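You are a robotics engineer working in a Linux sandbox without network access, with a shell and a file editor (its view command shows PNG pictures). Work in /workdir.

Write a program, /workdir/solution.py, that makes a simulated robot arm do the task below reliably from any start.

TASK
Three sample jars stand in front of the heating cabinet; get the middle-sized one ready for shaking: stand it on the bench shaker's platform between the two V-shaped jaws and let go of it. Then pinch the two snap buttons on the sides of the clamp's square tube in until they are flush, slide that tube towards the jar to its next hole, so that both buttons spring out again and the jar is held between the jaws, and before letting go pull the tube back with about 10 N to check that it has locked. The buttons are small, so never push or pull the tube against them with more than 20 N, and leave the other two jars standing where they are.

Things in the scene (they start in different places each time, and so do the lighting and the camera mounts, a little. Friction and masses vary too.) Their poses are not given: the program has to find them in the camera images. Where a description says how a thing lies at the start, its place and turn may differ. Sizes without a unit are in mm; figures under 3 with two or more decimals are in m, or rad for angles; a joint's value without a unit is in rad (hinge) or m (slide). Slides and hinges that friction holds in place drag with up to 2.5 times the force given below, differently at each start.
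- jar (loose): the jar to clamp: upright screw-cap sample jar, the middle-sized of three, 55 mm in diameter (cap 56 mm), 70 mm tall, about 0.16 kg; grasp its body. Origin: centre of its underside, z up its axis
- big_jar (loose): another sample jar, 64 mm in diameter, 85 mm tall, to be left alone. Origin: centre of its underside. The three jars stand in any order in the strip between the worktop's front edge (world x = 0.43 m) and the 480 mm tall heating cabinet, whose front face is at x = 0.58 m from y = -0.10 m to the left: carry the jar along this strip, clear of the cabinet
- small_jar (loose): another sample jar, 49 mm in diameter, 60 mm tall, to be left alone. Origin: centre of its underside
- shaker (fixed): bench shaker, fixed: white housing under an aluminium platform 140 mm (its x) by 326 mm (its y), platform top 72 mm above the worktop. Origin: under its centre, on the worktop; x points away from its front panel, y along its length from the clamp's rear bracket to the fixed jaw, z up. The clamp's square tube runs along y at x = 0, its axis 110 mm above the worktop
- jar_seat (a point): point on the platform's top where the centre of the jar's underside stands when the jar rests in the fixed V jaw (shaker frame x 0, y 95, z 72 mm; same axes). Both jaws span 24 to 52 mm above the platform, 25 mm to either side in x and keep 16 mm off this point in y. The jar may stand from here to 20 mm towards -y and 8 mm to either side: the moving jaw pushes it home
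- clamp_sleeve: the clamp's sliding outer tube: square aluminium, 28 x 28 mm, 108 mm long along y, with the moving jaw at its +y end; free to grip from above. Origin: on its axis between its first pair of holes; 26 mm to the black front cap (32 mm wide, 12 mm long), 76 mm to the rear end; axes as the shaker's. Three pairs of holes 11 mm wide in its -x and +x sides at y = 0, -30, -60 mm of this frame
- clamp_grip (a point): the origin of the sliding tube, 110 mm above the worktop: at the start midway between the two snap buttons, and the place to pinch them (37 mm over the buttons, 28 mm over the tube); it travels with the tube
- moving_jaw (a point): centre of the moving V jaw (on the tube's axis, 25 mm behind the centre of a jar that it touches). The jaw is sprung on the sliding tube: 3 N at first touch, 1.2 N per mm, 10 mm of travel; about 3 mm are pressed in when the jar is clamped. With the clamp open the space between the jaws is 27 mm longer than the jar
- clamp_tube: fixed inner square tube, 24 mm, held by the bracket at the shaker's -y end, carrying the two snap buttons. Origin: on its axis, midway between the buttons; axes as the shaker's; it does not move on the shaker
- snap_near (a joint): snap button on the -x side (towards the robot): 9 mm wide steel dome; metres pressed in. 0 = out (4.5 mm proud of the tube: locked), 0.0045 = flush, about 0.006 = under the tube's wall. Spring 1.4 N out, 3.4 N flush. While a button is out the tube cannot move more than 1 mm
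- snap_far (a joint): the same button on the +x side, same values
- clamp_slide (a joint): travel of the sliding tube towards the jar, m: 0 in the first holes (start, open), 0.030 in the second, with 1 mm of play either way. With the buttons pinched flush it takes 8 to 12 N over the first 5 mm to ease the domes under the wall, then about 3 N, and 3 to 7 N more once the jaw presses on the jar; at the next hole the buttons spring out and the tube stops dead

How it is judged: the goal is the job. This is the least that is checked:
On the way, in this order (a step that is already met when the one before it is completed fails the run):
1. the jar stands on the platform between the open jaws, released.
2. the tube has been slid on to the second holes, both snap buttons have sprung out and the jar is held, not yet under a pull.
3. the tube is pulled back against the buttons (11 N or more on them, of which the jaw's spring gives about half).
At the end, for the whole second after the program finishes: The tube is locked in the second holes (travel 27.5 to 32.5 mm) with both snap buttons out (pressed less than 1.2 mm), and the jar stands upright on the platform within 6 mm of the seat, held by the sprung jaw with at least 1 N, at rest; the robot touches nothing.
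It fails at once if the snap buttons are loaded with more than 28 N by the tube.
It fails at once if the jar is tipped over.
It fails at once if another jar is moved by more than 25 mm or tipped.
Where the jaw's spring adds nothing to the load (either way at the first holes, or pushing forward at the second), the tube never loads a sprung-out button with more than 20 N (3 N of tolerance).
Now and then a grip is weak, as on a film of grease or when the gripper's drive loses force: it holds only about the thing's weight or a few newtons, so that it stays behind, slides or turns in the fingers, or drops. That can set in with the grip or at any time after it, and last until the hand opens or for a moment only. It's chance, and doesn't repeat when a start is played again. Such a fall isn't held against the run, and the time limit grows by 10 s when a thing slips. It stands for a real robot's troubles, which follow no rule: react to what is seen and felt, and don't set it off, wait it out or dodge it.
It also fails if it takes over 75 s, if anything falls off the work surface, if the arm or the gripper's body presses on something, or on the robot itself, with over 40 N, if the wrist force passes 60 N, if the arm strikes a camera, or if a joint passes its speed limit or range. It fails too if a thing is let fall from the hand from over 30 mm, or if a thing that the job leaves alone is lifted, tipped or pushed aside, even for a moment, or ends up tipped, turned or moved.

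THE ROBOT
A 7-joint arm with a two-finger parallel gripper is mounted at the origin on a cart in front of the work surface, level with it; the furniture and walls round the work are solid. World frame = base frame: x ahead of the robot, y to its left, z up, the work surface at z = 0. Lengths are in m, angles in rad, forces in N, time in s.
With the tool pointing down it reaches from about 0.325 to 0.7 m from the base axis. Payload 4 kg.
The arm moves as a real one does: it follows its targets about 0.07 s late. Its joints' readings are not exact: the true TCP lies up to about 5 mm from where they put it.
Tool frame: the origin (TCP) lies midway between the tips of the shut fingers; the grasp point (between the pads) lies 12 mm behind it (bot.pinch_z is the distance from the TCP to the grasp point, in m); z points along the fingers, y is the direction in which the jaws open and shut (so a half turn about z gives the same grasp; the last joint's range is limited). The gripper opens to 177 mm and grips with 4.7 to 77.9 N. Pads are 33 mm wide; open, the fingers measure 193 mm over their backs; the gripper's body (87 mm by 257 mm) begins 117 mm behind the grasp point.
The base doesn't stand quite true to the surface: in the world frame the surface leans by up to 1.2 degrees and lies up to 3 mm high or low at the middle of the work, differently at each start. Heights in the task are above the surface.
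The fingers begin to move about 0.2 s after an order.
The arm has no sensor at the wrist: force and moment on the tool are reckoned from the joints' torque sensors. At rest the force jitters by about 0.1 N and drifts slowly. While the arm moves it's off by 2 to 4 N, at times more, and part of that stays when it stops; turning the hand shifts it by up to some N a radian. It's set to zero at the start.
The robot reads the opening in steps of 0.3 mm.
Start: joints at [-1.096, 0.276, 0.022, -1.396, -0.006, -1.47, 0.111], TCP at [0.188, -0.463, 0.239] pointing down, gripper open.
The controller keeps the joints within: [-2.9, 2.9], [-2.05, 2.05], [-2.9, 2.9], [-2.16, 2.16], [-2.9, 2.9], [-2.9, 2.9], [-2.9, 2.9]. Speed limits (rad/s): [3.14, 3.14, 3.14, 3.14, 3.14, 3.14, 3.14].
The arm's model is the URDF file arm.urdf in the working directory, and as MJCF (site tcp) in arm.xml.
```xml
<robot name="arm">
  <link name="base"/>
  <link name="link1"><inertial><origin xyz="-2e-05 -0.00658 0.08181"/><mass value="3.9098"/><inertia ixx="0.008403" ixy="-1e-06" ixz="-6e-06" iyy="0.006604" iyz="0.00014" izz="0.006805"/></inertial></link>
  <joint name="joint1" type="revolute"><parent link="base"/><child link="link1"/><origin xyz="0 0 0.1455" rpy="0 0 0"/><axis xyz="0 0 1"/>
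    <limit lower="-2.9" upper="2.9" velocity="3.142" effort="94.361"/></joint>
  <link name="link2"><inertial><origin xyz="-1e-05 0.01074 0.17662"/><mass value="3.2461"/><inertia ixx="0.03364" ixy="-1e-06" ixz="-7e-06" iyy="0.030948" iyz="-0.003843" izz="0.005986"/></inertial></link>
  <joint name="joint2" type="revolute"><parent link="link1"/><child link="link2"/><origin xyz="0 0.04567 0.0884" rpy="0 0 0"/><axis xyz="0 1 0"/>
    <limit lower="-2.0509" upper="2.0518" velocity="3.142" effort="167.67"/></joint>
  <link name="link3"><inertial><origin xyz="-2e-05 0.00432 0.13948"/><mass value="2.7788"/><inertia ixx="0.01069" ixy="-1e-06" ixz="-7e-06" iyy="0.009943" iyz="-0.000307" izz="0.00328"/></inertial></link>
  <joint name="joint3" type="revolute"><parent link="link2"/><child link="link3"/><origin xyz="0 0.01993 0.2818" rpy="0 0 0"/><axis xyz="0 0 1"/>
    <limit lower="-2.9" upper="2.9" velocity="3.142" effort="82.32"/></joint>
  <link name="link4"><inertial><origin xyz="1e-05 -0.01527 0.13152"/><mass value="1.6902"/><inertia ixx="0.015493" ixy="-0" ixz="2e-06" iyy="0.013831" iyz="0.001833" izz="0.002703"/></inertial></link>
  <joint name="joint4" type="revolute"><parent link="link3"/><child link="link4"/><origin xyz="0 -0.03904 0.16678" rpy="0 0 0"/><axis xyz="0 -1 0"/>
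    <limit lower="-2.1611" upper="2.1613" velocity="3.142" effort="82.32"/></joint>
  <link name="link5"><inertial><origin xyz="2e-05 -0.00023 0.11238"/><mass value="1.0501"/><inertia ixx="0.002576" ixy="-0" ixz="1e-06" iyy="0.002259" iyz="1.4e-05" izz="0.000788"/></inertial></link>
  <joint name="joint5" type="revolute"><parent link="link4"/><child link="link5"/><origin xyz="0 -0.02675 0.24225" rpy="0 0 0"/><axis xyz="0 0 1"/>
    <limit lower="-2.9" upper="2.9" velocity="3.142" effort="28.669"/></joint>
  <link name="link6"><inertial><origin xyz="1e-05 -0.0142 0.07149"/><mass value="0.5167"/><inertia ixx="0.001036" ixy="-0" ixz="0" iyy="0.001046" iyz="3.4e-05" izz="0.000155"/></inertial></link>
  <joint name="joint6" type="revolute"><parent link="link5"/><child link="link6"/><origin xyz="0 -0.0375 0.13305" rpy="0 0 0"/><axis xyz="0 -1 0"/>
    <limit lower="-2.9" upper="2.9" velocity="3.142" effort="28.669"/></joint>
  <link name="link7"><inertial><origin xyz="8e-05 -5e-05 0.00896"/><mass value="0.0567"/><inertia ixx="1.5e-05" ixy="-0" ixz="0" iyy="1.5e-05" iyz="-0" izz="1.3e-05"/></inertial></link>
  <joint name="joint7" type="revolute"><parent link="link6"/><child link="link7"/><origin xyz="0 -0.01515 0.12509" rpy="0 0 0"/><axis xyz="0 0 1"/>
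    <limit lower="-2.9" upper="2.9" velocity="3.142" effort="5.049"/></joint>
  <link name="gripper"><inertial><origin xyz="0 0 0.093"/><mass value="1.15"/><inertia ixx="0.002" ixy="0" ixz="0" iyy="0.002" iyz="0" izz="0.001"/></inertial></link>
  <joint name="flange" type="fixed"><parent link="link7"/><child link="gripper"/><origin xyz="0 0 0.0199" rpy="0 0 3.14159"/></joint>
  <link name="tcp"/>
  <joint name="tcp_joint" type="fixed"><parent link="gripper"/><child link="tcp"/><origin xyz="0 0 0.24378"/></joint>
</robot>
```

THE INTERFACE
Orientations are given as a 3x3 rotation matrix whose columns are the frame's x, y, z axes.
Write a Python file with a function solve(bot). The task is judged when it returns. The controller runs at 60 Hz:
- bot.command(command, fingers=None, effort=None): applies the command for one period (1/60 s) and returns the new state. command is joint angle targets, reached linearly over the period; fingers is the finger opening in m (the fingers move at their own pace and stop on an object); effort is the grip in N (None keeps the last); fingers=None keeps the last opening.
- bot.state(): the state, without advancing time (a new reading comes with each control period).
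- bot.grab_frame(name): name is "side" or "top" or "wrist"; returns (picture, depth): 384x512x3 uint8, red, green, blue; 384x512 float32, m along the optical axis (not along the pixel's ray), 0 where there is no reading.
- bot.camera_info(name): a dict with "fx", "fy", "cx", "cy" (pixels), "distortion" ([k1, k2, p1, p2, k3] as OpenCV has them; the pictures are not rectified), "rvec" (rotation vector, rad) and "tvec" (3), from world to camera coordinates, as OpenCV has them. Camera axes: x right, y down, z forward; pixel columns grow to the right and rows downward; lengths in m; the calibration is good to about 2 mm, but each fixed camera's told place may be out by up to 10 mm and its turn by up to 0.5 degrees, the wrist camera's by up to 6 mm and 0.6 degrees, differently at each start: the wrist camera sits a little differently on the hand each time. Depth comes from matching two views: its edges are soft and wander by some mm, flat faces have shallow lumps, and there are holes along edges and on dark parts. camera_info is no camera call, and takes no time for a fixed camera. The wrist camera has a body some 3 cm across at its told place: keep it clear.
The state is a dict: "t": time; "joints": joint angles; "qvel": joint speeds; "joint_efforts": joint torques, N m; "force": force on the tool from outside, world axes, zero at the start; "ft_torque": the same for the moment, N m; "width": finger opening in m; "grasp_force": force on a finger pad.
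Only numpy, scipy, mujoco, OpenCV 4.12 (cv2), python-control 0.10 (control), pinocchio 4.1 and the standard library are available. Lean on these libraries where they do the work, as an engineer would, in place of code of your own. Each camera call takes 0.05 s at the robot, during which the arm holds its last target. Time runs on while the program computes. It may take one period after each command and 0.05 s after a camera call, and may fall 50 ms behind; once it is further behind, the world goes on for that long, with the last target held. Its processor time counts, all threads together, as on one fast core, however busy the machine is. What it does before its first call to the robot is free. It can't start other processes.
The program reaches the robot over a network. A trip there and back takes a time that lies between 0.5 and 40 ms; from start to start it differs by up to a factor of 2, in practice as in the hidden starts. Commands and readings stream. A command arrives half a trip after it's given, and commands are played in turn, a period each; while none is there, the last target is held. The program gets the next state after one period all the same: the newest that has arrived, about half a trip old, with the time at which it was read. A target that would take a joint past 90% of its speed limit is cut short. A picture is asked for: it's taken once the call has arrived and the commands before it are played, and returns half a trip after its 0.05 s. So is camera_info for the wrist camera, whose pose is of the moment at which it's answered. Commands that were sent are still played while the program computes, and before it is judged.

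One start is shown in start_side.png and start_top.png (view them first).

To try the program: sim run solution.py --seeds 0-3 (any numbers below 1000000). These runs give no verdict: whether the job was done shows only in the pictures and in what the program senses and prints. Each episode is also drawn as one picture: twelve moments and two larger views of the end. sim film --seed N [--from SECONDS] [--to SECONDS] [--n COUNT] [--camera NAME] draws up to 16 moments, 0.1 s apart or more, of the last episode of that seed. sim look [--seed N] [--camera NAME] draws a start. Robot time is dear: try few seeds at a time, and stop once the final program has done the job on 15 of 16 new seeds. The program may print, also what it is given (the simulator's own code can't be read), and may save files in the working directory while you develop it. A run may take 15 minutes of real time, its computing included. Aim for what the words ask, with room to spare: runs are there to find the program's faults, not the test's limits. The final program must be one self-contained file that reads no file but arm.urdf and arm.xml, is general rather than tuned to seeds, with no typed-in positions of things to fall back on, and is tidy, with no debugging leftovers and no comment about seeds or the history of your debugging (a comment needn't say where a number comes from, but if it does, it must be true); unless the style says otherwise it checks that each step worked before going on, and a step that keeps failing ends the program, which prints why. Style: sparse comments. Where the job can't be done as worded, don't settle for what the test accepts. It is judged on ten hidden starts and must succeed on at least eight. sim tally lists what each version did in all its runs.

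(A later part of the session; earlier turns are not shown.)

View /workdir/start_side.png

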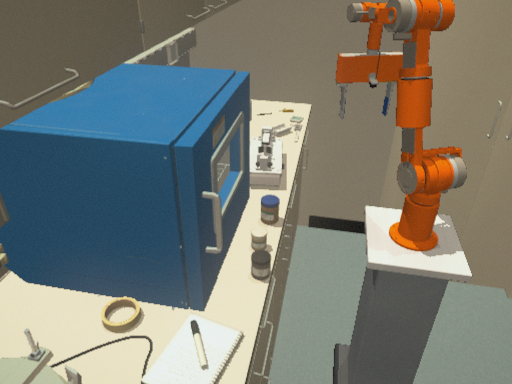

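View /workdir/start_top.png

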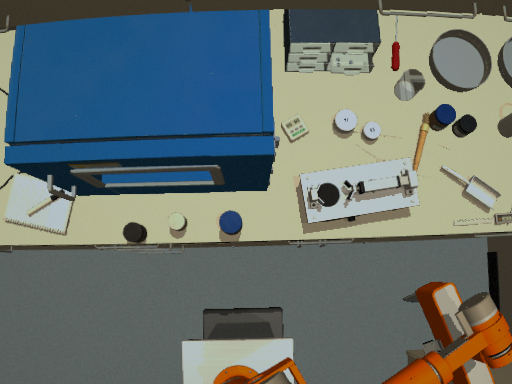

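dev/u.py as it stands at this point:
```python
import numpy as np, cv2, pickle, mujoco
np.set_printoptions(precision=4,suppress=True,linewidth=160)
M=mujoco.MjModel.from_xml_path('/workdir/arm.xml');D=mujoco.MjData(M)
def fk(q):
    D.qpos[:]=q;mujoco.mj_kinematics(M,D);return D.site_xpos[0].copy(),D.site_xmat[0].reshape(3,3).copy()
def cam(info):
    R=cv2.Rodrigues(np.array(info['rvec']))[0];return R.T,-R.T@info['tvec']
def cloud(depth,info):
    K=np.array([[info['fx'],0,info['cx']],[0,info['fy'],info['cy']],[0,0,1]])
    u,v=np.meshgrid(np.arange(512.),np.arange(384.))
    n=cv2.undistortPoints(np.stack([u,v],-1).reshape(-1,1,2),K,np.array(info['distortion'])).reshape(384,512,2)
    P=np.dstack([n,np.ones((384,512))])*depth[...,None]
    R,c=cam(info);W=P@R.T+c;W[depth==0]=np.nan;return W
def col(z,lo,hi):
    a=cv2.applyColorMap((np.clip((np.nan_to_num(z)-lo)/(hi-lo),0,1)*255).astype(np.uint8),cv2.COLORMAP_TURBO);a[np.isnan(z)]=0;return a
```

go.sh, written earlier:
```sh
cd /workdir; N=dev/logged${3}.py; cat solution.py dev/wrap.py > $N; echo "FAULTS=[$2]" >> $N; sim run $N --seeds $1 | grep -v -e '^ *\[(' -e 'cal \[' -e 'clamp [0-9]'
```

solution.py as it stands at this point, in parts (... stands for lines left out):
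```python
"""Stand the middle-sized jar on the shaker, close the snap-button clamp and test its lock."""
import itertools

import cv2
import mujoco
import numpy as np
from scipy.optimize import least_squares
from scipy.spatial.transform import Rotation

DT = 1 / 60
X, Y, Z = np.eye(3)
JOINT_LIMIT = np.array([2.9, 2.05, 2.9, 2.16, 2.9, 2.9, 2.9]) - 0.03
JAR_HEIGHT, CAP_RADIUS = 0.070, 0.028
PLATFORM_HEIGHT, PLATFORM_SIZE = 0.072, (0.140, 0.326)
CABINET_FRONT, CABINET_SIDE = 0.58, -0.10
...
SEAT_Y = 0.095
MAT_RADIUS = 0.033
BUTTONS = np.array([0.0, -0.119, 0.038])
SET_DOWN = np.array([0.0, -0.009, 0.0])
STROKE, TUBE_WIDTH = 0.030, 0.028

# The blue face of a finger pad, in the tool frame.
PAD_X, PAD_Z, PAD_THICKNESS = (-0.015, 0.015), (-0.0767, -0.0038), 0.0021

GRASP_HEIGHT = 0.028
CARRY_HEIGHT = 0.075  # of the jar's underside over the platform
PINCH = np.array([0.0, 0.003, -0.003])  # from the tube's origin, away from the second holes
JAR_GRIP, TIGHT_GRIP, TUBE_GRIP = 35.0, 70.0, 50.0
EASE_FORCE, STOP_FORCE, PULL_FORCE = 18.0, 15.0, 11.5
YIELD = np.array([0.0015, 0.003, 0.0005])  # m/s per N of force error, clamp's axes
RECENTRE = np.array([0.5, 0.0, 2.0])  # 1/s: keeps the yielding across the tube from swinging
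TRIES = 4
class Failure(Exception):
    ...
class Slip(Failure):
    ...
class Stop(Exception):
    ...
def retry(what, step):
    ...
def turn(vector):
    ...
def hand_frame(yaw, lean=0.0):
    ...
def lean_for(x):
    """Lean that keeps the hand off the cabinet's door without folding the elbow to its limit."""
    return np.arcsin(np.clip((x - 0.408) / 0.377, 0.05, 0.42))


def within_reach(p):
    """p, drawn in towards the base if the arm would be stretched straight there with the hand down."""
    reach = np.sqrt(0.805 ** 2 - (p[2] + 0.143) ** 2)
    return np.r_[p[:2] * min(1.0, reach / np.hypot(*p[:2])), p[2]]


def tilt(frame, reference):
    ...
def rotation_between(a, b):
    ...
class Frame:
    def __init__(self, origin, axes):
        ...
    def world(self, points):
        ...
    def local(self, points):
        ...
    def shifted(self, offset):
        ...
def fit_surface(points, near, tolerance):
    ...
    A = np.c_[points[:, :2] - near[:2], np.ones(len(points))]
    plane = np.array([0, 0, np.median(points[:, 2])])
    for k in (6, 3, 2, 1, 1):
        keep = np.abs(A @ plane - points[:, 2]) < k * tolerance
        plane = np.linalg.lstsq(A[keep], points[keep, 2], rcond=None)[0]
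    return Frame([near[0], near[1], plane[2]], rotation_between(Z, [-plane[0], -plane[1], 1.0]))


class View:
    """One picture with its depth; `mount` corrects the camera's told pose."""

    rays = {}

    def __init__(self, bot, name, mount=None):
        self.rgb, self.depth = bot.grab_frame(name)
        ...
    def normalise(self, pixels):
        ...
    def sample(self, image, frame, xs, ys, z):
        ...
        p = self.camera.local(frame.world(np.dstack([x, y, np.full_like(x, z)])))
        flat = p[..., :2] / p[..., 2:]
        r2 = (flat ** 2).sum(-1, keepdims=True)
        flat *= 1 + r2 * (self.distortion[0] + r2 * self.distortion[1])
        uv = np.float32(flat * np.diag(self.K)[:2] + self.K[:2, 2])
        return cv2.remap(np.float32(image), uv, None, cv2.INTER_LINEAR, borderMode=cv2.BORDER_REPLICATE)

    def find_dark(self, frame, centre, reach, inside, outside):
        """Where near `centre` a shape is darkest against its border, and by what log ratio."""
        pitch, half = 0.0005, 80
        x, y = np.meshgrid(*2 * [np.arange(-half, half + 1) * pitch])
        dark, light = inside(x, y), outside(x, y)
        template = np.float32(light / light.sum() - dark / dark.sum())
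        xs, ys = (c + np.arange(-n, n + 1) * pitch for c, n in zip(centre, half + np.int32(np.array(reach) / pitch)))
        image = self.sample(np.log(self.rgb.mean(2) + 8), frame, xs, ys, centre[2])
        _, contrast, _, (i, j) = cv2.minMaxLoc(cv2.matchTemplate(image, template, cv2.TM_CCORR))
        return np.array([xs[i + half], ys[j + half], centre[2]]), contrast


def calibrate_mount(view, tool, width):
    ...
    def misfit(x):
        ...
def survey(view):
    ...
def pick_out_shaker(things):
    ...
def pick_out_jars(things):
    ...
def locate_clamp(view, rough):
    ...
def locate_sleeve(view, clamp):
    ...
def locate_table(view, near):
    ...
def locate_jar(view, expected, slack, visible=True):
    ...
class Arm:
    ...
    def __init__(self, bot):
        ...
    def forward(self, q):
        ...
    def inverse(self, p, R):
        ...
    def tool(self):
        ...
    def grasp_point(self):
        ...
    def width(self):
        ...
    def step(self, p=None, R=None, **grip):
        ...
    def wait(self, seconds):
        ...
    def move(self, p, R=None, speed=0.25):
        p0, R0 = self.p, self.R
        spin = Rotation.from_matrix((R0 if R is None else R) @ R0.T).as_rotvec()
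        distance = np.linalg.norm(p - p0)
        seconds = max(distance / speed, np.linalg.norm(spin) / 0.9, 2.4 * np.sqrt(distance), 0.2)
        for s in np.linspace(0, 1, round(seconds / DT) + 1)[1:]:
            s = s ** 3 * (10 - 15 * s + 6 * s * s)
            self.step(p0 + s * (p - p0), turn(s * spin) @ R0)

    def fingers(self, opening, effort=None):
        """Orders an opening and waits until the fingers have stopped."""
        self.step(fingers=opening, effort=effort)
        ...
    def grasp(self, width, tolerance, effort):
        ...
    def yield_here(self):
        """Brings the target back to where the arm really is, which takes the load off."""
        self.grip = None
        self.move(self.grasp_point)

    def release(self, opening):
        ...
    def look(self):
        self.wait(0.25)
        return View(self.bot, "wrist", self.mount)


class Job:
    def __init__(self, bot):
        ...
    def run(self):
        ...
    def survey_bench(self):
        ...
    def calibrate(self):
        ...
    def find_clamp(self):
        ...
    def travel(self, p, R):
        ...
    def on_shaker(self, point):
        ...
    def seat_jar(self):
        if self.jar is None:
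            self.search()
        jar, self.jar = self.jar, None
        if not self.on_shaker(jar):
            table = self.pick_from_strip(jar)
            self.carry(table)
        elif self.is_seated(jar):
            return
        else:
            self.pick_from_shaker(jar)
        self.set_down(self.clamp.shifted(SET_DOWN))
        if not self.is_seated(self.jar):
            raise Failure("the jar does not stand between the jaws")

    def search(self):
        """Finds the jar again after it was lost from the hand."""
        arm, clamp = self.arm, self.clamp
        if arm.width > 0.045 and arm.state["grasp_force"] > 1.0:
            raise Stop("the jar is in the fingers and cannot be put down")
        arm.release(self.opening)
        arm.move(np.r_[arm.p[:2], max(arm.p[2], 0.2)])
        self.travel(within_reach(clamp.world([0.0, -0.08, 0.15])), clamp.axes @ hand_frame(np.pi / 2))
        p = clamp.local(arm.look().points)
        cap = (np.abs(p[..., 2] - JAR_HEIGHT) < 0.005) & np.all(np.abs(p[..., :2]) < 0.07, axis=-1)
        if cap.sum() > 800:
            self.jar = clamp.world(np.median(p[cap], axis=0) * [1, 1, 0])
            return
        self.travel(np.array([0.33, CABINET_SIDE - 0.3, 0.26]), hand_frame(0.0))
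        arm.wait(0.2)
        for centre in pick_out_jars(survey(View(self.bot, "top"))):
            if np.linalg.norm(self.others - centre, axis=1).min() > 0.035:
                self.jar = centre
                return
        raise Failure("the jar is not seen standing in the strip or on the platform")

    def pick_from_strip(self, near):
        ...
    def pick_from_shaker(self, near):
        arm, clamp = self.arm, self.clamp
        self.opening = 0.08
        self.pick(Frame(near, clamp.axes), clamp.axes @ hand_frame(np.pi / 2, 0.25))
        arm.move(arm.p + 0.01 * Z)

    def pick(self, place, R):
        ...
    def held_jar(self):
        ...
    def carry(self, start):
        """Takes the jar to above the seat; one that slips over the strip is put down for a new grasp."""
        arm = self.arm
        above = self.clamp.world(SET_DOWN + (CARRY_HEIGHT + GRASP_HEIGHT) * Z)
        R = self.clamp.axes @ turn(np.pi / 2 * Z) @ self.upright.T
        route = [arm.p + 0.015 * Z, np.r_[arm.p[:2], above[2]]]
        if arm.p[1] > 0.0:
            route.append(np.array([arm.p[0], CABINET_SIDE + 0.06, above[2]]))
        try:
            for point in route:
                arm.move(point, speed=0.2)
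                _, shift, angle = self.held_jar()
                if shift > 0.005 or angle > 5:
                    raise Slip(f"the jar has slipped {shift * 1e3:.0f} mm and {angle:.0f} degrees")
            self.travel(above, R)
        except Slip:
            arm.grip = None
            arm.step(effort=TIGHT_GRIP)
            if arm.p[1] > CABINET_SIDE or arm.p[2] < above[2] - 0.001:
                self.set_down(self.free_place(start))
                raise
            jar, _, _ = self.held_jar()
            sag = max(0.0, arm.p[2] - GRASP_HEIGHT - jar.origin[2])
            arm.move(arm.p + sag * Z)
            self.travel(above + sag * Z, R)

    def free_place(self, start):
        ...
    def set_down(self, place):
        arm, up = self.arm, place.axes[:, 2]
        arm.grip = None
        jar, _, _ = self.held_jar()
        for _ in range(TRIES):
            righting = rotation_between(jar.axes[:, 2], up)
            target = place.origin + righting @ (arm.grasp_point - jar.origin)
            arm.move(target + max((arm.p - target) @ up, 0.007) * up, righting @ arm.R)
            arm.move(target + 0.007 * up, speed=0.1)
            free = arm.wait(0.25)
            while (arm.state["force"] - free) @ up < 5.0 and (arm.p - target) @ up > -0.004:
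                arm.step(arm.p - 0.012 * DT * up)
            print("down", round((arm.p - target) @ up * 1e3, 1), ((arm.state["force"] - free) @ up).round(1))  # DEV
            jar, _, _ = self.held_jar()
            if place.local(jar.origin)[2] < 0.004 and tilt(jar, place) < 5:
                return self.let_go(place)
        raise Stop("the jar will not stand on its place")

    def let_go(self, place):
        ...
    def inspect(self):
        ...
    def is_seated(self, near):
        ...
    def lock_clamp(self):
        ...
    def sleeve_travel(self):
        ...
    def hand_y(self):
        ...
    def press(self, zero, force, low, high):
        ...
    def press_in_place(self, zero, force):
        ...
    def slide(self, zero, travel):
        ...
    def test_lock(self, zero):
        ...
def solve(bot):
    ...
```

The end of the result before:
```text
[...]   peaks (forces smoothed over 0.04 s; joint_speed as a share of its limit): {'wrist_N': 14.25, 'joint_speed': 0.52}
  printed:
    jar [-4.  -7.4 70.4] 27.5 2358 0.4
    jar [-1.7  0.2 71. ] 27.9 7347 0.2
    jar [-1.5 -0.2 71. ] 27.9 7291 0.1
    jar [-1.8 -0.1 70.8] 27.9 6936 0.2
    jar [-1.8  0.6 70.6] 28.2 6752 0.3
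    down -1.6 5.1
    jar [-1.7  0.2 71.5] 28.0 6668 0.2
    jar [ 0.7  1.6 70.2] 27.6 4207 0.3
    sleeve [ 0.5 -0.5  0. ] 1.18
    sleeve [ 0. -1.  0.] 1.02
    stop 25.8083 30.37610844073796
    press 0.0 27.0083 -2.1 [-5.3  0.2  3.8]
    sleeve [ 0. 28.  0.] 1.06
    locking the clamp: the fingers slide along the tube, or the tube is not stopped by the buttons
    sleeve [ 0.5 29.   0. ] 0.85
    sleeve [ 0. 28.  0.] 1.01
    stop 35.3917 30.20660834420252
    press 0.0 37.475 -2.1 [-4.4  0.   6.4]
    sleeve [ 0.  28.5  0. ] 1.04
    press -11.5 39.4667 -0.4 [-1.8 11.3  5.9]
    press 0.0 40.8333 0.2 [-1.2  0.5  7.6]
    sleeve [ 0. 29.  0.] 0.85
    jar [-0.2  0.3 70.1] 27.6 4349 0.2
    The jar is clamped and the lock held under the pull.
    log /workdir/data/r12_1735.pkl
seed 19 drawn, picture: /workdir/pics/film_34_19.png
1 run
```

```bash
cd /workdir; sh dev/go.sh 19 "('jar',1,2.9,2.95,0.059,0.6),"; sh dev/go.sh 20 "('jar',1,1.35,1.9,0.062,0),"
```

```text
seed 19: ran (32.9 s, 0.12 s of it while the program computed)
  peaks (forces smoothed over 0.04 s; joint_speed as a share of its limit): {'wrist_N': 13.78, 'joint_speed': 0.52}
  printed:
    jar [-4.  -7.4 70.4] 27.5 2358 0.4
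    jar [-1.7  0.2 71. ] 27.9 7347 0.2
    jar [-1.5 -0.2 71. ] 27.9 7291 0.1
    jar [-1.6 -0.1 71. ] 27.9 6934 0.2
    jar [-2.2  0.7 45.2] 28.0 5170 1.1
    down -1.4 5.9
    jar [-2.   0.4 45.3] 28.3 5228 1.2
    jar [ 1.6  0.9 70.3] 27.8 4244 0.2
    sleeve [ 0.5 -0.5  0. ] 1.18
    sleeve [ 0. -1.  0.] 1.03
    stop 25.3417 30.342974711552813
    press 0.0 26.5583 -2.2 [-5.8  0.3  4.2]
    sleeve [ 0. 28.  0.] 1.07
    press -11.5 28.3667 -0.3 [-2.  10.9  4. ]
    press 0.0 29.7667 0.2 [-1.   0.1  6. ]
    sleeve [ 0.5 29.   0. ] 0.85
    jar [-0.6  0.2 70.1] 27.6 4384 0.3
    The jar is clamped and the lock held under the pull.
    log /workdir/data/r13_1773.pkl
seed 19 drawn, picture: /workdir/pics/film_35_19.png
1 run
seed 20: ran (49.93 s, 0.15 s of it while the program computed)
  peaks (forces smoothed over 0.04 s; joint_speed as a share of its limit): {'wrist_N': 14.83, 'joint_speed': 0.56}
  printed:
    jar [ 2.5 16.4 70.5] 27.7 2760 0.4
    jar [-1.   0.3 70.8] 27.9 7249 0.2
    gave way 11.2417 0.05576 0.35781722981482744
    standing the jar between the jaws: the jar has left the fingers
    jar [ 2.   5.3 70.5] 27.4 2711 0.1
    jar [-1.4  0.3 70.8] 28.1 7805 0.1
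    jar [-1.5  0.5 70.7] 27.8 6918 0.1
    jar [-1.4  1.7 70.5] 27.9 7433 0.1
    jar [-1.3  0.4 70.6] 27.9 7328 0.0
    down -1.6 5.5
    jar [-1.2  0.5 70.7] 28.2 7249 0.2
    jar [ 1.3  1.4 70.2] 27.2 4176 0.2
    sleeve [-0.5  0.   0. ] 1.11
    sleeve [-1.  -0.5  0. ] 1.21
    stop 41.75 31.316241862048567
    press 0.0 43.4833 -2.2 [ 0.3 -0.6  5.3]
    sleeve [-0.5 29.   0. ] 1.15
    press -11.5 45.0917 -0.3 [-1.1 11.2  1.4]
    press 0.0 46.7583 0.1 [ 3.   0.4 -1.7]
    sleeve [-0.5 29.5  0. ] 1.16
    jar [-0.6  1.2 70.1] 28.0 4463 0.4
    The jar is clamped and the lock held under the pull.
    log /workdir/data/r14_1795.pkl
seed 20 drawn, picture: /workdir/pics/film_36_20.png
1 run
```

```bash
cd /workdir/dev; cat > t3.py <<'E'
from u import *
import glob
for f in sorted(glob.glob('/workdir/data/r*.pkl')):
    log,_=pickle.load(open(f,'rb'))
    F=np.array([l[3]['force'] for l in log]);g=np.array([l[3]['grasp_force'] for l in log]);w=np.array([l[3]['width'] for l in log])
    i=np.where((g>45)&(abs(w-.028)<.002))[0]
    if not len(i): continue
    i0=i[0];p0,R=fk(log[i0][3]['joints']);z=F[i0-30:i0-15].mean(0)
    y=np.array([(fk(log[k][3]['joints'])[0]-p0)@R[:,0] for k in i]);f_=-(F[i]-z)@R[:,0]
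    m=(y>.009)&(y<.016)
    if m.any(): print(f[-14:],'ease',f_[(y<.008)&(y>-.001)].max().round(1),'run',f_[m].mean().round(1),'max',f_.max().round(1),'pull',f_.min().round(1),'max dF',np.linalg.norm(F[:i0]-F[0],axis=1).max().round(1))
E
python t3.py; cd ..; python - <<'E'
s=open('solution.py').read()
def rep(a,b):
    global s
    assert s.count(a)==1,(a,s.count(a))
    s=s.replace(a,b)
def between(a,b,new):
    global s
    i=s.index(a);j=s.index(b,i);s=s[:i]+new+s[j:]
rep("import itertools\n","import functools\nimport itertools\n")
rep("CARRY_HEIGHT = 0.075","CARRY_HEIGHT = 0.085")
rep("- 0.03\n\nJAR_H","- 0.03\nSHOULDER_HEIGHT, WRIST_TO_GRASP = 0.234, 0.377\nWRIST_MIN_X, WRIST_MAX_REACH = 0.408, 0.805\nCOLLISION_FORCE = 28.0\n\nJAR_H")
rep("(x - 0.408) / 0.377","(x - WRIST_MIN_X) / WRIST_TO_GRASP")
rep("np.sqrt(0.805 ** 2 - (p[2] + 0.143) ** 2)","np.sqrt(WRIST_MAX_REACH ** 2 - (p[2] + WRIST_TO_GRASP - SHOULDER_HEIGHT) ** 2)")
between("class View:","    def find_dark",'''@functools.cache
def pixel_rays(shape, intrinsics, distortion):
    v, u = np.indices(shape, dtype=float)
    pixels = np.dstack([u, v]).reshape(-1, 1, 2)
    flat = cv2.undistortPoints(pixels, np.reshape(intrinsics, (3, 3)), np.array(distortion))
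    return np.dstack([flat.reshape(*shape, 2), np.ones(shape)])


class View:
    """One picture with its depth; `mount` corrects the camera's told pose."""

    def __init__(self, bot, name, mount=None):
        self.rgb, self.depth = bot.grab_frame(name)
        info = bot.camera_info(name)
        self.K = np.array([[info["fx"], 0, info["cx"]], [0, info["fy"], info["cy"]], [0, 0, 1]])
        self.distortion = np.asarray(info["distortion"], float)
        axes = turn(np.ravel(info["rvec"])).T
        self.camera = Frame(-axes @ np.ravel(info["tvec"]), axes)
        if mount is not None:
            self.camera = Frame(self.camera.world(mount.origin), axes @ mount.axes)
        rays = pixel_rays(self.depth.shape, tuple(self.K.flat), tuple(self.distortion))
        self.points = self.camera.world(rays * np.where(self.depth > 0, self.depth, np.nan)[..., None])

    def normalise(self, pixels):
        return cv2.undistortPoints(np.float64(pixels)[:, None], self.K, self.distortion)[:, 0]

    def sample(self, image, frame, xs, ys, z):
        """The image as it lies on the plane z of `frame`: rows along ys, columns along xs."""
        corner, right, down = self.camera.local(frame.world([[xs[0], ys[0], z], [xs[1], ys[0], z], [xs[0], ys[1], z]]))
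        to_grid = np.linalg.inv(np.c_[right - corner, down - corner, corner])
        maps = cv2.initUndistortRectifyMap(self.K, self.distortion, to_grid, np.eye(3), (len(xs), len(ys)), cv2.CV_32FC1)
        return cv2.remap(np.float32(image), *maps, cv2.INTER_LINEAR, borderMode=cv2.BORDER_REPLICATE)

''')
rep('''        p0, R0 = self.p, self.R
''','''        p0, R0, force = self.p, self.R, self.state["force"]
''')
rep('''            self.step(p0 + s * (p - p0), turn(s * spin) @ R0)
''','''            self.step(p0 + s * (p - p0), turn(s * spin) @ R0)
            if np.linalg.norm(self.state["force"] - force) > COLLISION_FORCE:
                self.yield_here()
                raise Failure("the hand has run into something")
''')
rep('''        self.move(self.grasp_point)
''','''        for q in np.linspace(self.q, self.state["joints"], 8):
            self.q = q
            self.step()
        self.p, self.R = self.forward(self.q)
''')
rep('''        self.wait(0.25)
        return View''','''        self.wait(0.35)
        return View''')
rep('''        arm.move(arm.p + 0.01 * Z)
''','''        arm.grip = None
        arm.move(arm.p + CARRY_HEIGHT * Z, speed=0.1)
''')
rep('''        self.pick(Frame(near, clamp.axes), clamp.axes @ hand_frame(np.pi / 2, 0.25))
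''','''        self.pick(Frame(near, clamp.axes), clamp.axes @ hand_frame(np.pi / 2, 0.2))
''')
rep("self.pick_from_shaker(jar)","self.pick_from_shaker(self.jar)")
rep('''        arm, clamp = self.arm, self.clamp
        self.opening = 0.08
''','''        arm, clamp = self.arm, self.clamp
        self.jar, self.opening = None, 0.08
''')
open('solution.py','w').write(s)
E
cat solution.py
```

```text
ta/r0_1224.pkl ease 10.9 run 4.4 max 10.9 pull -4.2 max dF 9.2
a/r10_1635.pkl ease 11.4 run 4.4 max 14.9 pull -11.4 max dF 9.1
a/r12_1735.pkl ease 12.6 run 5.4 max 16.2 pull -9.9 max dF 7.0
a/r13_1773.pkl ease 12.7 run 5.6 max 14.6 pull -11.4 max dF 7.0
a/r14_1795.pkl ease 12.7 run 4.5 max 14.8 pull -11.2 max dF 11.3
ta/r1_1455.pkl ease 10.2 run 4.0 max 14.6 pull -11.4 max dF 7.0
ta/r2_1457.pkl ease 13.6 run 7.6 max 14.7 pull -11.3 max dF 7.2
ta/r3_1463.pkl ease 11.3 run 4.3 max 14.6 pull -11.5 max dF 9.9
ta/r5_1598.pkl ease 12.0 run 4.7 max 14.9 pull -11.4 max dF 6.5
ta/r6_1600.pkl ease 11.8 run 4.4 max 14.8 pull -11.5 max dF 7.0
ta/r7_1606.pkl ease 9.4 run 3.3 max 14.8 pull -11.3 max dF 11.5
ta/r8_1603.pkl ease 11.1 run 4.4 max 14.6 pull -11.4 max dF 9.7
ta/r9_1632.pkl ease 11.6 run 5.1 max 14.9 pull -11.5 max dF 8.0
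"""Stand the middle-sized jar on the shaker, close the snap-button clamp and test its lock."""
import functools
import itertools

import cv2
import mujoco
import numpy as np
from scipy.optimize import least_squares
from scipy.spatial.transform import Rotation

DT = 1 / 60
X, Y, Z = np.eye(3)
JOINT_LIMIT = np.array([2.9, 2.05, 2.9, 2.16, 2.9, 2.9, 2.9]) - 0.03
SHOULDER_HEIGHT, WRIST_TO_GRASP = 0.234, 0.377
WRIST_MIN_X, WRIST_MAX_REACH = 0.408, 0.805
COLLISION_FORCE = 28.0

JAR_HEIGHT, CAP_RADIUS = 0.070, 0.028
PLATFORM_HEIGHT, PLATFORM_SIZE = 0.072, (0.140, 0.326)
CABINET_FRONT, CABINET_SIDE = 0.58, -0.10

# The clamp's frame has the shaker's axes and its origin at the jar's seat.
SEAT_Y = 0.095
MAT_RADIUS = 0.033
BUTTONS = np.array([0.0, -0.119, 0.038])
SET_DOWN = np.array([0.0, -0.009, 0.0])
STROKE, TUBE_WIDTH = 0.030, 0.028

# The blue face of a finger pad, in the tool frame.
PAD_X, PAD_Z, PAD_THICKNESS = (-0.015, 0.015), (-0.0767, -0.0038), 0.0021

GRASP_HEIGHT = 0.028
CARRY_HEIGHT = 0.085  # of the jar's underside over the platform
PINCH = np.array([0.0, 0.003, -0.003])  # from the tube's origin, away from the second holes
JAR_GRIP, TIGHT_GRIP, TUBE_GRIP = 35.0, 70.0, 50.0
EASE_FORCE, STOP_FORCE, PULL_FORCE = 18.0, 15.0, 11.5
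YIELD = np.array([0.0015, 0.003, 0.0005])  # m/s per N of force error, clamp's axes
RECENTRE = np.array([0.5, 0.0, 2.0])  # 1/s: keeps the yielding across the tube from swinging
TRIES = 4


class Failure(Exception):
    """A step did not work."""


class Slip(Failure):
    """A grip did not hold."""


class Stop(Exception):
    """A step keeps failing."""


def retry(what, step):
    for _ in range(TRIES):
        try:
            return step()
        except Failure as error:
            print(f"{what}: {error}")
    raise Stop(f"{what} failed {TRIES} times")


def turn(vector):
    return Rotation.from_rotvec(vector).as_matrix()


def hand_frame(yaw, lean=0.0):
    """Fingers down, camera on the side given by yaw, hand leaning away from that side."""
    return turn(Z * yaw) @ turn(-Y * lean) @ np.diag([1.0, -1.0, -1.0])


def lean_for(x):
    """Lean that keeps the hand off the cabinet's door without folding the elbow to its limit."""
    return np.arcsin(np.clip((x - WRIST_MIN_X) / WRIST_TO_GRASP, 0.05, 0.42))


def within_reach(p):
    """p, drawn in towards the base if the arm would be stretched straight there with the hand down."""
    reach = np.sqrt(WRIST_MAX_REACH ** 2 - (p[2] + WRIST_TO_GRASP - SHOULDER_HEIGHT) ** 2)
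    return np.r_[p[:2] * min(1.0, reach / np.hypot(*p[:2])), p[2]]


def tilt(frame, reference):
    return np.degrees(np.arccos(min(1.0, frame.axes[:, 2] @ reference.axes[:, 2])))


def rotation_between(a, b):
    return Rotation.align_vectors([b], [a])[0].as_matrix()


class Frame:
    def __init__(self, origin, axes):
        self.origin, self.axes = np.asarray(origin, float), axes

    def world(self, points):
        return np.asarray(points) @ self.axes.T + self.origin

    def local(self, points):
        return (np.asarray(points) - self.origin) @ self.axes

    def shifted(self, offset):
        return Frame(self.world(offset), self.axes)


def fit_surface(points, near, tolerance):
    """Frame on the nearly level plane that most points lie on, above or below `near`."""
    if len(points) < 100:
        raise Failure("too few depth readings on a surface")
    A = np.c_[points[:, :2] - near[:2], np.ones(len(points))]
    plane = np.array([0, 0, np.median(points[:, 2])])
    for k in (6, 3, 2, 1, 1):
        keep = np.abs(A @ plane - points[:, 2]) < k * tolerance
        plane = np.linalg.lstsq(A[keep], points[keep, 2], rcond=None)[0]
    return Frame([near[0], near[1], plane[2]], rotation_between(Z, [-plane[0], -plane[1], 1.0]))


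@functools.cache
def pixel_rays(shape, intrinsics, distortion):
    v, u = np.indices(shape, dtype=float)
    pixels = np.dstack([u, v]).reshape(-1, 1, 2)
    flat = cv2.undistortPoints(pixels, np.reshape(intrinsics, (3, 3)), np.array(distortion))
    return np.dstack([flat.reshape(*shape, 2), np.ones(shape)])


class View:
    """One picture with its depth; `mount` corrects the camera's told pose."""

    def __init__(self, bot, name, mount=None):
        self.rgb, self.depth = bot.grab_frame(name)
        info = bot.camera_info(name)
        self.K = np.array([[info["fx"], 0, info["cx"]], [0, info["fy"], info["cy"]], [0, 0, 1]])
        self.distortion = np.asarray(info["distortion"], float)
        axes = turn(np.ravel(info["rvec"])).T
        self.camera = Frame(-axes @ np.ravel(info["tvec"]), axes)
        if mount is not None:
            self.camera = Frame(self.camera.world(mount.origin), axes @ mount.axes)
        rays = pixel_rays(self.depth.shape, tuple(self.K.flat), tuple(self.distortion))
        self.points = self.camera.world(rays * np.where(self.depth > 0, self.depth, np.nan)[..., None])

    def normalise(self, pixels):
        return cv2.undistortPoints(np.float64(pixels)[:, None], self.K, self.distortion)[:, 0]

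    def sample(self, image, frame, xs, ys, z):
        """The image as it lies on the plane z of `frame`: rows along ys, columns along xs."""
        corner, right, down = self.camera.local(frame.world([[xs[0], ys[0], z], [xs[1], ys[0], z], [xs[0], ys[1], z]]))
        to_grid = np.linalg.inv(np.c_[right - corner, down - corner, corner])
        maps = cv2.initUndistortRectifyMap(self.K, self.distortion, to_grid, np.eye(3), (len(xs), len(ys)), cv2.CV_32FC1)
        return cv2.remap(np.float32(image), *maps, cv2.INTER_LINEAR, borderMode=cv2.BORDER_REPLICATE)

    def find_dark(self, frame, centre, reach, inside, outside):
        """Where near `centre` a shape is darkest against its border, and by what log ratio."""
        pitch, half = 0.0005, 80
        x, y = np.meshgrid(*2 * [np.arange(-half, half + 1) * pitch])
        dark, light = inside(x, y), outside(x, y)
        template = np.float32(light / light.sum() - dark / dark.sum())
        xs, ys = (c + np.arange(-n, n + 1) * pitch for c, n in zip(centre, half + np.int32(np.array(reach) / pitch)))
        image = self.sample(np.log(self.rgb.mean(2) + 8), frame, xs, ys, centre[2])
        _, contrast, _, (i, j) = cv2.minMaxLoc(cv2.matchTemplate(image, template, cv2.TM_CCORR))
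        return np.array([xs[i + half], ys[j + half], centre[2]]), contrast


def calibrate_mount(view, tool, width):
    """Correction to the wrist camera's told pose, from the outlines of the two blue pads."""
    red, _, blue = np.moveaxis(np.float32(view.rgb), -1, 0)
    blueness = (blue - red) / (blue + red + 10)
    seen = tool.local(view.points)
    boxes, outlines = [], []
    for side in (-1, 1):
        faces = side * width / 2, side * (width / 2 + PAD_THICKNESS)
        box = np.array(list(itertools.product(PAD_X, faces, PAD_Z)))
        boxes.append(view.camera.local(tool.world(box)))
        core = np.all(np.abs(seen - box.mean(0)) < [0.008, 0.010, 0.028], axis=-1)
        if core.sum() < 100:
            raise Failure("the wrist camera does not see the finger pads")
        around = cv2.dilate(np.uint8(core), np.ones((61, 61))) > 0
        behind = blueness[around & (view.depth > 0.3)]
        level = 0.55 * np.median(blueness[core]) + 0.45 * np.percentile(behind, 80)
        mask = cv2.resize(blueness * around, None, fx=4, fy=4) > level
        contours, _ = cv2.findContours(np.uint8(mask), cv2.RETR_EXTERNAL, cv2.CHAIN_APPROX_NONE)
        outlines.append(view.normalise((max(contours, key=cv2.contourArea)[::6, 0] + 0.5) / 4 - 0.5))

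    def misfit(x):
        pixels = []
        for box, outline in zip(boxes, outlines):
            corners = Frame(x[3:], turn(x[:3])).local(box)
            corners = corners[:, :2] / corners[:, 2:]
            hull = corners[cv2.convexHull(np.float32(corners), returnPoints=False)[:, 0]]
            normals = (np.roll(hull, -1, 0) - hull)[:, ::-1] * [1, -1]
            normals /= np.linalg.norm(normals, axis=1, keepdims=True)
            pixels.append((outline @ normals.T - (hull * normals).sum(1)).max(1) * view.K[0, 0])
        return np.concatenate(pixels + [x[:3] / 0.004, x[3:] / 0.003])

    fit = least_squares(misfit, np.zeros(6), loss="soft_l1", f_scale=0.5, x_scale=0.001, max_nfev=40)
    print("cal", np.degrees(fit.x[:3]).round(2), (fit.x[3:] * 1e3).round(1), np.percentile(np.abs(fit.fun), 80))  # DEV
    if np.percentile(np.abs(fit.fun), 80) > 1.0 or np.linalg.norm(fit.x[3:]) > 0.014:
        raise Failure("the finger pads' outlines do not fit")
    return Frame(fit.x[3:], turn(fit.x[:3]))


def survey(view):
    """Things standing on the worktop, from above: (centre on the worktop, sizes, yaw, height)."""
    x, y, z = np.moveaxis(view.points, -1, 0)
    far_edge = np.where(y > CABINET_SIDE - 0.035, CABINET_FRONT - 0.018, 0.78)
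    area = (x > 0.41) & (x < far_edge) & (np.abs(y) < 0.66)
    table = fit_surface(view.points[area & (x > 0.46) & (np.abs(z) < 0.035)], np.zeros(2), 0.003)
    height = table.local(view.points)[..., 2]
    mask = np.uint8(area & (height > 0.035) & (height < 0.16))
    mask = cv2.morphologyEx(mask, cv2.MORPH_CLOSE, np.ones((3, 3)))
    count, labels = cv2.connectedComponents(cv2.morphologyEx(mask, cv2.MORPH_OPEN, np.ones((5, 5))))
    things = []
    for label in range(1, count):
        blob = (labels == label) & np.isfinite(height)
        if blob.sum() > 30:
            centre, sizes, angle = cv2.minAreaRect(np.float32(view.points[blob][:, :2]))
            yaw = np.radians((angle + 45) % 90 - 45)
            things.append((np.r_[centre, 0.0], sorted(sizes), yaw, np.percentile(height[blob], 70)))
    print([(c[:2].round(3).tolist(), np.round(s, 3).tolist(), round(float(h), 3)) for c, s, _, h in things])  # DEV
    return things


def pick_out_shaker(things):
    for centre, sizes, yaw, _ in things:
        if np.allclose(sizes, PLATFORM_SIZE, atol=0.05):
            return Frame(centre + PLATFORM_HEIGHT * Z, turn(yaw * Z))
    raise Failure("the shaker is not in the top camera's picture")


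def pick_out_jars(things):
    """Centres of the jars in front of the cabinet, lowest first."""
    jars = [(height, centre) for centre, sizes, _, height in things
            if centre[0] < CABINET_FRONT and CABINET_SIDE - 0.2 < centre[1] < 0.45
            and 0.025 < sizes[0] and sizes[1] < 0.11 and 0.045 < height < 0.10]
    return [centre for _, centre in sorted(jars, key=lambda jar: jar[0])]


def locate_clamp(view, rough):
    """The clamp's frame, from the platform's face and long edges and the round mat on the seat."""
    p = np.abs(rough.local(view.points))
    plane = fit_surface(view.points[np.all(p < [0.055, 0.14, 0.02], axis=-1)], rough.origin, 0.0012)
    frame = Frame(plane.origin, plane.axes @ rough.axes)
    height = frame.local(view.points)[..., 2]
    xs, ys = np.arange(-0.11, 0.11, 0.001), np.arange(-0.11, 0.12, 0.002)
    high = view.sample((height > -0.012) & (height < 0.07), frame, xs, ys, 0.0) > 0.5
    high = cv2.morphologyEx(np.uint8(high), cv2.MORPH_CLOSE, np.ones((1, 5))) > 0
    middle = len(xs) // 2
    left = xs[middle - 30 - np.argmin(high[:, middle - 30::-1], axis=1)]
    right = xs[middle + 30 + np.argmin(high[:, middle + 30:], axis=1)]
    good = np.abs(right - left - PLATFORM_SIZE[0]) < 0.006
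    if good.sum() < 30:
        raise Failure("the platform's edges are not seen")
    slope, offset = np.polyfit(ys[good], (left + right)[good] / 2, 1)
    frame = Frame(frame.world(offset * X), frame.axes @ turn(-np.arctan(slope) * Z))
    seat, contrast = view.find_dark(
        frame, SEAT_Y * Y, (0.004, 0.035),
        lambda x, y: (np.abs(np.hypot(x, y) - MAT_RADIUS + 0.0015) < 0.0015) & (y < 0.015),
        lambda x, y: (np.abs(np.hypot(x, y) - MAT_RADIUS - 0.0015) < 0.0015) & (y < 0.015))
    print("clamp", good.sum(), np.median(right - left), slope, offset, seat, contrast)  # DEV
    if contrast < 0.3:
        raise Failure("the mat on the platform is not seen")
    return frame.shifted(seat)


def locate_sleeve(view, clamp):
    """The sliding tube's origin in the clamp's frame, from the rear edge of its black cap."""
    to_edge = np.array([0.0, 0.026, 0.015])
    edge, contrast = view.find_dark(
        clamp, BUTTONS + to_edge + STROKE / 2 * Y, (0.005, 0.021),
        lambda x, y: (np.abs(x) < 0.015) & (y > 0) & (y < 0.009),
        lambda x, y: ((np.abs(x) < 0.013) & (y < 0) & (y > -0.009))
        | ((np.abs(np.abs(x) - 0.020) < 0.003) & (y > 0) & (y < 0.009)))
    print("sleeve", ((edge - to_edge - BUTTONS) * 1e3).round(1), round(contrast, 2))  # DEV
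    if contrast < 0.3:
        raise Failure("the sliding tube's cap is not seen")
    return edge - to_edge


def locate_table(view, near):
    x, y, z = np.moveaxis(view.points, -1, 0)
    patch = (np.abs(z) < 0.02) & (x > 0.445) & (x < CABINET_FRONT - 0.02) & (np.abs(y - near[1]) < 0.15)
    return fit_surface(view.points[patch], near, 0.0012)


def locate_jar(view, expected, slack, visible=True):
    """Frame at the middle-sized jar's underside, from its cap, within `slack` of the expected height."""
    jar = expected
    for band in (slack, 0.008):
        p = jar.local(view.points) - JAR_HEIGHT * Z
        radius = np.hypot(p[..., 0], p[..., 1])
        cap = visible & (radius < 2 * CAP_RADIUS) & (np.abs(p[..., 2]) < band)
        core = cap & (radius < 0.018)
        if core.sum() < 150:
            raise Failure("the jar is not where it should be")
        cap &= np.abs(p[..., 2] - np.percentile(p[core][:, 2], 70)) < 0.008
        _, labels = cv2.connectedComponents(cv2.morphologyEx(np.uint8(cap), cv2.MORPH_CLOSE, np.ones((5, 5))))
        points = view.points[cap & (labels == np.bincount(labels[core & cap]).argmax())]
        middle = np.median(points, axis=0)
        top = fit_surface(points[np.linalg.norm(points - middle, axis=1) < 0.021], middle, 0.0012)
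        p = top.local(points)
        centre, size = cv2.minEnclosingCircle(np.float32(p[np.abs(p[:, 2]) < 0.004, :2]))
        jar = top.shifted([*centre, -JAR_HEIGHT])
    print("jar", (expected.local(top.world([*centre, 0])) * 1e3).round(1), round(size * 1e3, 1), len(points), tilt(jar, expected).round(1))  # DEV
    if abs(size - CAP_RADIUS) > 0.005:
< truncated lines 316-379 >
... last third of the time."""
        forces = []
        for _ in range(round(seconds / DT)):
            self.step()
            forces.append(self.state["force"])
        return np.mean(forces[len(forces) * 2 // 3:], axis=0)

    def move(self, p, R=None, speed=0.25):
        p0, R0, force = self.p, self.R, self.state["force"]
        spin = Rotation.from_matrix((R0 if R is None else R) @ R0.T).as_rotvec()
        distance = np.linalg.norm(p - p0)
        seconds = max(distance / speed, np.linalg.norm(spin) / 0.9, 2.4 * np.sqrt(distance), 0.2)
        for s in np.linspace(0, 1, round(seconds / DT) + 1)[1:]:
            s = s ** 3 * (10 - 15 * s + 6 * s * s)
            self.step(p0 + s * (p - p0), turn(s * spin) @ R0)
            if np.linalg.norm(self.state["force"] - force) > COLLISION_FORCE:
                self.yield_here()
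                raise Failure("the hand has run into something")

    def fingers(self, opening, effort=None):
        """Orders an opening and waits until the fingers have stopped."""
        self.step(fingers=opening, effort=effort)
        self.wait(0.3)
        widths = []
        while len(widths) < 8 or (np.ptp(widths[-8:]) > 0.0004 and len(widths) < 180):
            self.step()
            widths.append(self.width)

    def grasp(self, width, tolerance, effort):
        """Closes on a thing of this width; from then on a grip that gives way raises Slip."""
        self.fingers(0.0, effort)
        if abs(self.width - width) > tolerance or self.state["grasp_force"] < 0.6 * effort:
            raise Slip(f"the fingers closed to {self.width * 1e3:.1f} mm with {self.state['grasp_force']:.0f} N")
        self.grip = self.width, effort

    def yield_here(self):
        """Brings the target back to where the arm really is, which takes the load off."""
        self.grip = None
        for q in np.linspace(self.q, self.state["joints"], 8):
            self.q = q
            self.step()
        self.p, self.R = self.forward(self.q)

    def release(self, opening):
        self.grip = None
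        self.fingers(opening)

    def look(self):
        self.wait(0.35)
        return View(self.bot, "wrist", self.mount)


class Job:
    def __init__(self, bot):
        self.bot, self.arm = bot, Arm(bot)
        self.rough = self.clamp = self.jar = self.others = self.upright = None
        self.opening = 0.08

    def run(self):
        self.arm.fingers(0.15)
        retry("surveying the bench", self.survey_bench)
        retry("calibrating the wrist camera", self.calibrate)
        retry("finding the clamp", self.find_clamp)
        retry("standing the jar between the jaws", self.seat_jar)
        retry("locking the clamp", self.lock_clamp)

    def survey_bench(self):
        things = survey(View(self.bot, "top"))
        self.rough = pick_out_shaker(things)
        jars = pick_out_jars(things)
        if len(jars) != 3:
            raise Failure(f"{len(jars)} jars seen in front of the cabinet, not three")
        small, self.jar, big = jars
        self.others = np.array([small, big])

    def calibrate(self):
        arm = self.arm
        try:
            arm.mount = calibrate_mount(arm.look(), arm.tool, arm.width)
        except Failure:
            arm.move(arm.p + 0.05 * X, turn(0.3 * Z) @ arm.R)
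            raise

    def find_clamp(self):
        arm, rough = self.arm, self.rough
        if arm.p[0] < 0.4:
            arm.move(rough.world([-0.12, -0.02, 0.17]), hand_frame(0.0))
        arm.move(within_reach(rough.world([0.0, -0.01, 0.17])), rough.axes @ hand_frame(np.pi / 2))
        self.clamp = locate_clamp(arm.look(), rough)

    def travel(self, p, R):
        """Moves at height, by way of a point where the hand can turn clear of the cabinet."""
        arm = self.arm
        leaving, entering = (axes[0, 0] > 0.7 for axes in (arm.R, R))
        if leaving != entering:
            x, strip_axes = (arm.p[0], arm.R) if leaving else (p[0], R)
            arm.move(np.array([x, CABINET_SIDE - 0.14, max(arm.p[2], p[2])]), strip_axes)
        arm.move(p, R)

    def on_shaker(self, point):
        return np.all(np.abs(self.clamp.local(point) + SEAT_Y * Y)[:2] < np.array(PLATFORM_SIZE) / 2)

    def seat_jar(self):
        if self.jar is None:
            self.search()
        jar, self.jar = self.jar, None
        if not self.on_shaker(jar):
            table = self.pick_from_strip(jar)
            self.carry(table)
        elif self.is_seated(jar):
            return
        else:
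            self.pick_from_shaker(self.jar)
        self.set_down(self.clamp.shifted(SET_DOWN))
        if not self.is_seated(self.jar):
            raise Failure("the jar does not stand between the jaws")

    def search(self):
        """Finds the jar again after it was lost from the hand."""
        arm, clamp = self.arm, self.clamp
        if arm.width > 0.045 and arm.state["grasp_force"] > 1.0:
            raise Stop("the jar is in the fingers and cannot be put down")
        arm.release(self.opening)
        arm.move(np.r_[arm.p[:2], max(arm.p[2], 0.2)])
        self.travel(within_reach(clamp.world([0.0, -0.08, 0.15])), clamp.axes @ hand_frame(np.pi / 2))
        p = clamp.local(arm.look().points)
        cap = (np.abs(p[..., 2] - JAR_HEIGHT) < 0.005) & np.all(np.abs(p[..., :2]) < 0.07, axis=-1)
        if cap.sum() > 800:
            self.jar = clamp.world(np.median(p[cap], axis=0) * [1, 1, 0])
            return
        self.travel(np.array([0.33, CABINET_SIDE - 0.3, 0.26]), hand_frame(0.0))
        arm.wait(0.2)
        for centre in pick_out_jars(survey(View(self.bot, "top"))):
            if np.linalg.norm(self.others - centre, axis=1).min() > 0.035:
                self.jar = centre
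                return
        raise Failure("the jar is not seen standing in the strip or on the platform")

    def pick_from_strip(self, near):
        arm = self.arm
        arm.step(fingers=0.11)
        self.travel(near + [-0.01, 0.0, 0.15], hand_frame(0.0, lean_for(near[0])))
        view = arm.look()
        table = locate_table(view, near)
        jar = locate_jar(view, table, 0.02)
        offset = table.local(jar.origin)
        if abs(offset[2]) > 0.005 or tilt(jar, table) > 6:
            raise Failure("the thing found is not the middle-sized jar standing upright")
        table = table.shifted(offset * [1, 1, 0])
        room = np.linalg.norm(self.others - near, axis=1).min()
        self.opening = np.clip(room - 0.012, 0.068, 0.082)
        self.pick(table, table.axes @ hand_frame(0.0, lean_for(table.origin[0])))
        return table

    def pick_from_shaker(self, near):
        arm, clamp = self.arm, self.clamp
        self.jar, self.opening = None, 0.08
        self.pick(Frame(near, clamp.axes), clamp.axes @ hand_frame(np.pi / 2, 0.2))
        arm.grip = None
        arm.move(arm.p + CARRY_HEIGHT * Z, speed=0.1)

    def pick(self, place, R):
        arm = self.arm
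        arm.step(fingers=self.opening)
        arm.move(place.world(0.105 * Z), R)
        arm.move(place.world(GRASP_HEIGHT * Z), speed=0.08)
        arm.wait(0.1)
        self.upright = R.T @ place.axes
        try:
            arm.grasp(0.055, 0.003, JAR_GRIP)
        except Slip:
            self.let_go(place)
            raise

    def held_jar(self):
        """The jar in the fingers, and how far (m, degrees) it has left the place where it was grasped."""
        arm = self.arm
        arm.wait(0.25)
        axes = arm.tool.axes @ self.upright
        expected = Frame(arm.grasp_point - GRASP_HEIGHT * axes[:, 2], axes)
        for _ in range(TRIES):
            if arm.width < 0.045:
                raise Slip("the jar has left the fingers")
            view = View(self.bot, "wrist", arm.mount)
            p = arm.tool.local(view.points)
            between = (np.abs(p[..., 1]) < arm.width / 2 - 0.003) & (p[..., 2] > -0.11)
            try:
                jar = locate_jar(view, expected, 0.055, between)
                return jar, np.linalg.norm(jar.origin - expected.origin), tilt(jar, expected)
            except Failure:
                arm.wait(0.1)
        raise Failure("the jar is not seen in the fingers")

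    def carry(self, start):
        """Takes the jar to above the seat; one that slips over the strip is put down for a new grasp."""
        arm = self.arm
        above = self.clamp.world(SET_DOWN + (CARRY_HEIGHT + GRASP_HEIGHT) * Z)
        R = self.clamp.axes @ turn(np.pi / 2 * Z) @ self.upright.T
        route = [arm.p + 0.015 * Z, np.r_[arm.p[:2], above[2]]]
        if arm.p[1] > 0.0:
            route.append(np.array([arm.p[0], CABINET_SIDE + 0.06, above[2]]))
        try:
            for point in route:
                arm.move(point, speed=0.2)
                _, shift, angle = self.held_jar()
                if shift > 0.005 or angle > 5:
                    raise Slip(f"the jar has slipped {shift * 1e3:.0f} mm and {angle:.0f} degrees")
            self.travel(above, R)
        except Slip:
            arm.grip = None
            arm.step(effort=TIGHT_GRIP)
            if arm.p[1] > CABINET_SIDE or arm.p[2] < above[2] - 0.001:
                self.set_down(self.free_place(start))
                raise
            jar, _, _ = self.held_jar()
            sag = max(0.0, arm.p[2] - GRASP_HEIGHT - jar.origin[2])
            arm.move(arm.p + sag * Z)
            self.travel(above + sag * Z, R)

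    def free_place(self, start):
        """The spot on the strip nearest to the hand that is clear of the other jars."""
        ys = np.arange(CABINET_SIDE + 0.06, start.origin[1], 0.005)
        clear = [y for y in ys if np.abs(self.others[:, 1] - y).min() > 0.1] + [start.origin[1]]
        y = min(clear, key=lambda y: abs(y - self.arm.p[1]))
        return start.shifted((y - start.origin[1]) * Y)

    def set_down(self, place):
        arm, up = self.arm, place.axes[:, 2]
        arm.grip = None
        jar, _, _ = self.held_jar()
        for _ in range(TRIES):
            righting = rotation_between(jar.axes[:, 2], up)
            target = place.origin + righting @ (arm.grasp_point - jar.origin)
            arm.move(target + max((arm.p - target) @ up, 0.007) * up, righting @ arm.R)
            arm.move(target + 0.007 * up, speed=0.1)
            free = arm.wait(0.25)
            while (arm.state["force"] - free) @ up < 5.0 and (arm.p - target) @ up > -0.004:
                arm.step(arm.p - 0.012 * DT * up)
            print("down", round((arm.p - target) @ up * 1e3, 1), ((arm.state["force"] - free) @ up).round(1))  # DEV
            jar, _, _ = self.held_jar()
            if place.local(jar.origin)[2] < 0.004 and tilt(jar, place) < 5:
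                return self.let_go(place)
        raise Stop("the jar will not stand on its place")

    def let_go(self, place):
        arm = self.arm
        arm.release(self.opening)
        arm.move(np.r_[arm.p[:2], place.origin[2] + 0.11], speed=0.1)
        self.jar = place.origin

    def inspect(self):
        """A picture of the jar and the sliding tube from above, the fingers clear of both."""
        above = within_reach(self.clamp.world(BUTTONS + [0.0, 0.025, 0.065]))
        self.arm.move(above, self.clamp.axes @ hand_frame(np.pi / 2))
        return self.arm.look()

    def is_seated(self, near):
        clamp = self.clamp
        self.jar = None
        jar = locate_jar(self.inspect(), Frame(near, clamp.axes), 0.02)
        x, y, z = clamp.local(jar.origin)
        self.jar = clamp.world([x, y, 0.0])
        return abs(x) < 0.007 and -0.018 < y < 0.003 and abs(z) < 0.004 and tilt(jar, clamp) < 4

    def lock_clamp(self):
        arm, clamp = self.arm, self.clamp
        arm.step(fingers=0.056)
        sleeve = locate_sleeve(self.inspect(), clamp)
        arm.move(clamp.world(sleeve + PINCH + 0.04 * Z))
        arm.move(clamp.world(sleeve + PINCH), speed=0.06)
        travel = self.sleeve_travel()
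        zero = arm.wait(0.3)
        try:
            arm.grasp(TUBE_WIDTH, 0.0009, TUBE_GRIP)
            self.slide(zero, travel)
            self.test_lock(zero)
        except Failure:
            arm.yield_here()
            raise
        finally:
            arm.release(0.056)
            arm.move(arm.p + 0.065 * clamp.axes[:, 2], speed=0.1)
        view = self.inspect()
        travel = locate_sleeve(view, clamp)[1] - BUTTONS[1]
        if abs(travel - STROKE) > 0.0035:
            raise Failure(f"the tube has not stayed at the second holes but at {travel * 1e3:.0f} mm")
        jar = locate_jar(view, clamp, 0.02)
        if np.linalg.norm(clamp.local(jar.origin)) > 0.006 or tilt(jar, clamp) > 4:
            raise Failure("the jar is not upright on its seat")

    def sleeve_travel(self):
        return locate_sleeve(self.arm.look(), self.clamp)[1] - BUTTONS[1]

    def hand_y(self):
        return self.clamp.local(self.arm.grasp_point)[1]

    def press(self, zero, force, low, high):
        """Pushes the tube along its axis with force(hand's y) until hand and force have settled.

        The hand leaving the span from low to high means that the grip or the lock is not holding.
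        """
        arm, clamp = self.arm, self.clamp
        places, errors = [], []
        for _ in range(round(9.0 / DT)):
            places.append(self.hand_y())
            if not low < places[-1] < high:
                raise Slip("the fingers slide along the tube, or the tube is not stopped by the buttons")
            error = (arm.state["force"] - zero) @ clamp.axes + force(places[-1]) * Y
            errors.append(error[1])
            if len(places) > 20 and np.ptp(places[-20:]) < 0.0003 and abs(np.mean(errors[-20:])) < 0.8:
                return
            velocity = YIELD * error + RECENTRE * ((arm.grasp_point - arm.p) @ clamp.axes)
            arm.step(arm.p + clamp.axes @ np.clip(velocity, -0.012, 0.012) * DT)
        raise Failure("the force on the tube does not settle")

    def press_in_place(self, zero, force):
        y = self.hand_y()
        self.press(zero, lambda _: force, y - 0.004, y + 0.004)
        print("press", force, self.arm.state["t"], round((self.hand_y() - y) * 1e3, 1), ((self.arm.state["force"] - zero) @ self.clamp.axes).round(1))  # DEV

    def slide(self, zero, travel):
        holes = self.hand_y() - travel + STROKE
        self.press(zero, lambda y: EASE_FORCE if y < holes - 0.01 else STOP_FORCE, holes - 0.04, holes + 0.005)
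        print("stop", self.arm.state["t"], (self.hand_y() - holes + STROKE) * 1e3)  # DEV
        self.press_in_place(zero, 0.0)
        travel = self.sleeve_travel()
        if abs(travel - STROKE) > 0.003:
            raise Failure(f"the tube has stopped at {travel * 1e3:.0f} mm, not at the second holes")

    def test_lock(self, zero):
        self.press_in_place(zero, -PULL_FORCE)
        self.arm.wait(0.4)
        self.press_in_place(zero, 0.0)


def solve(bot):
    try:
        Job(bot).run()
    except Stop as error:
        print(f"Stopped: {error}.")
    else:
        print("The jar is clamped and the lock held under the pull.")
```

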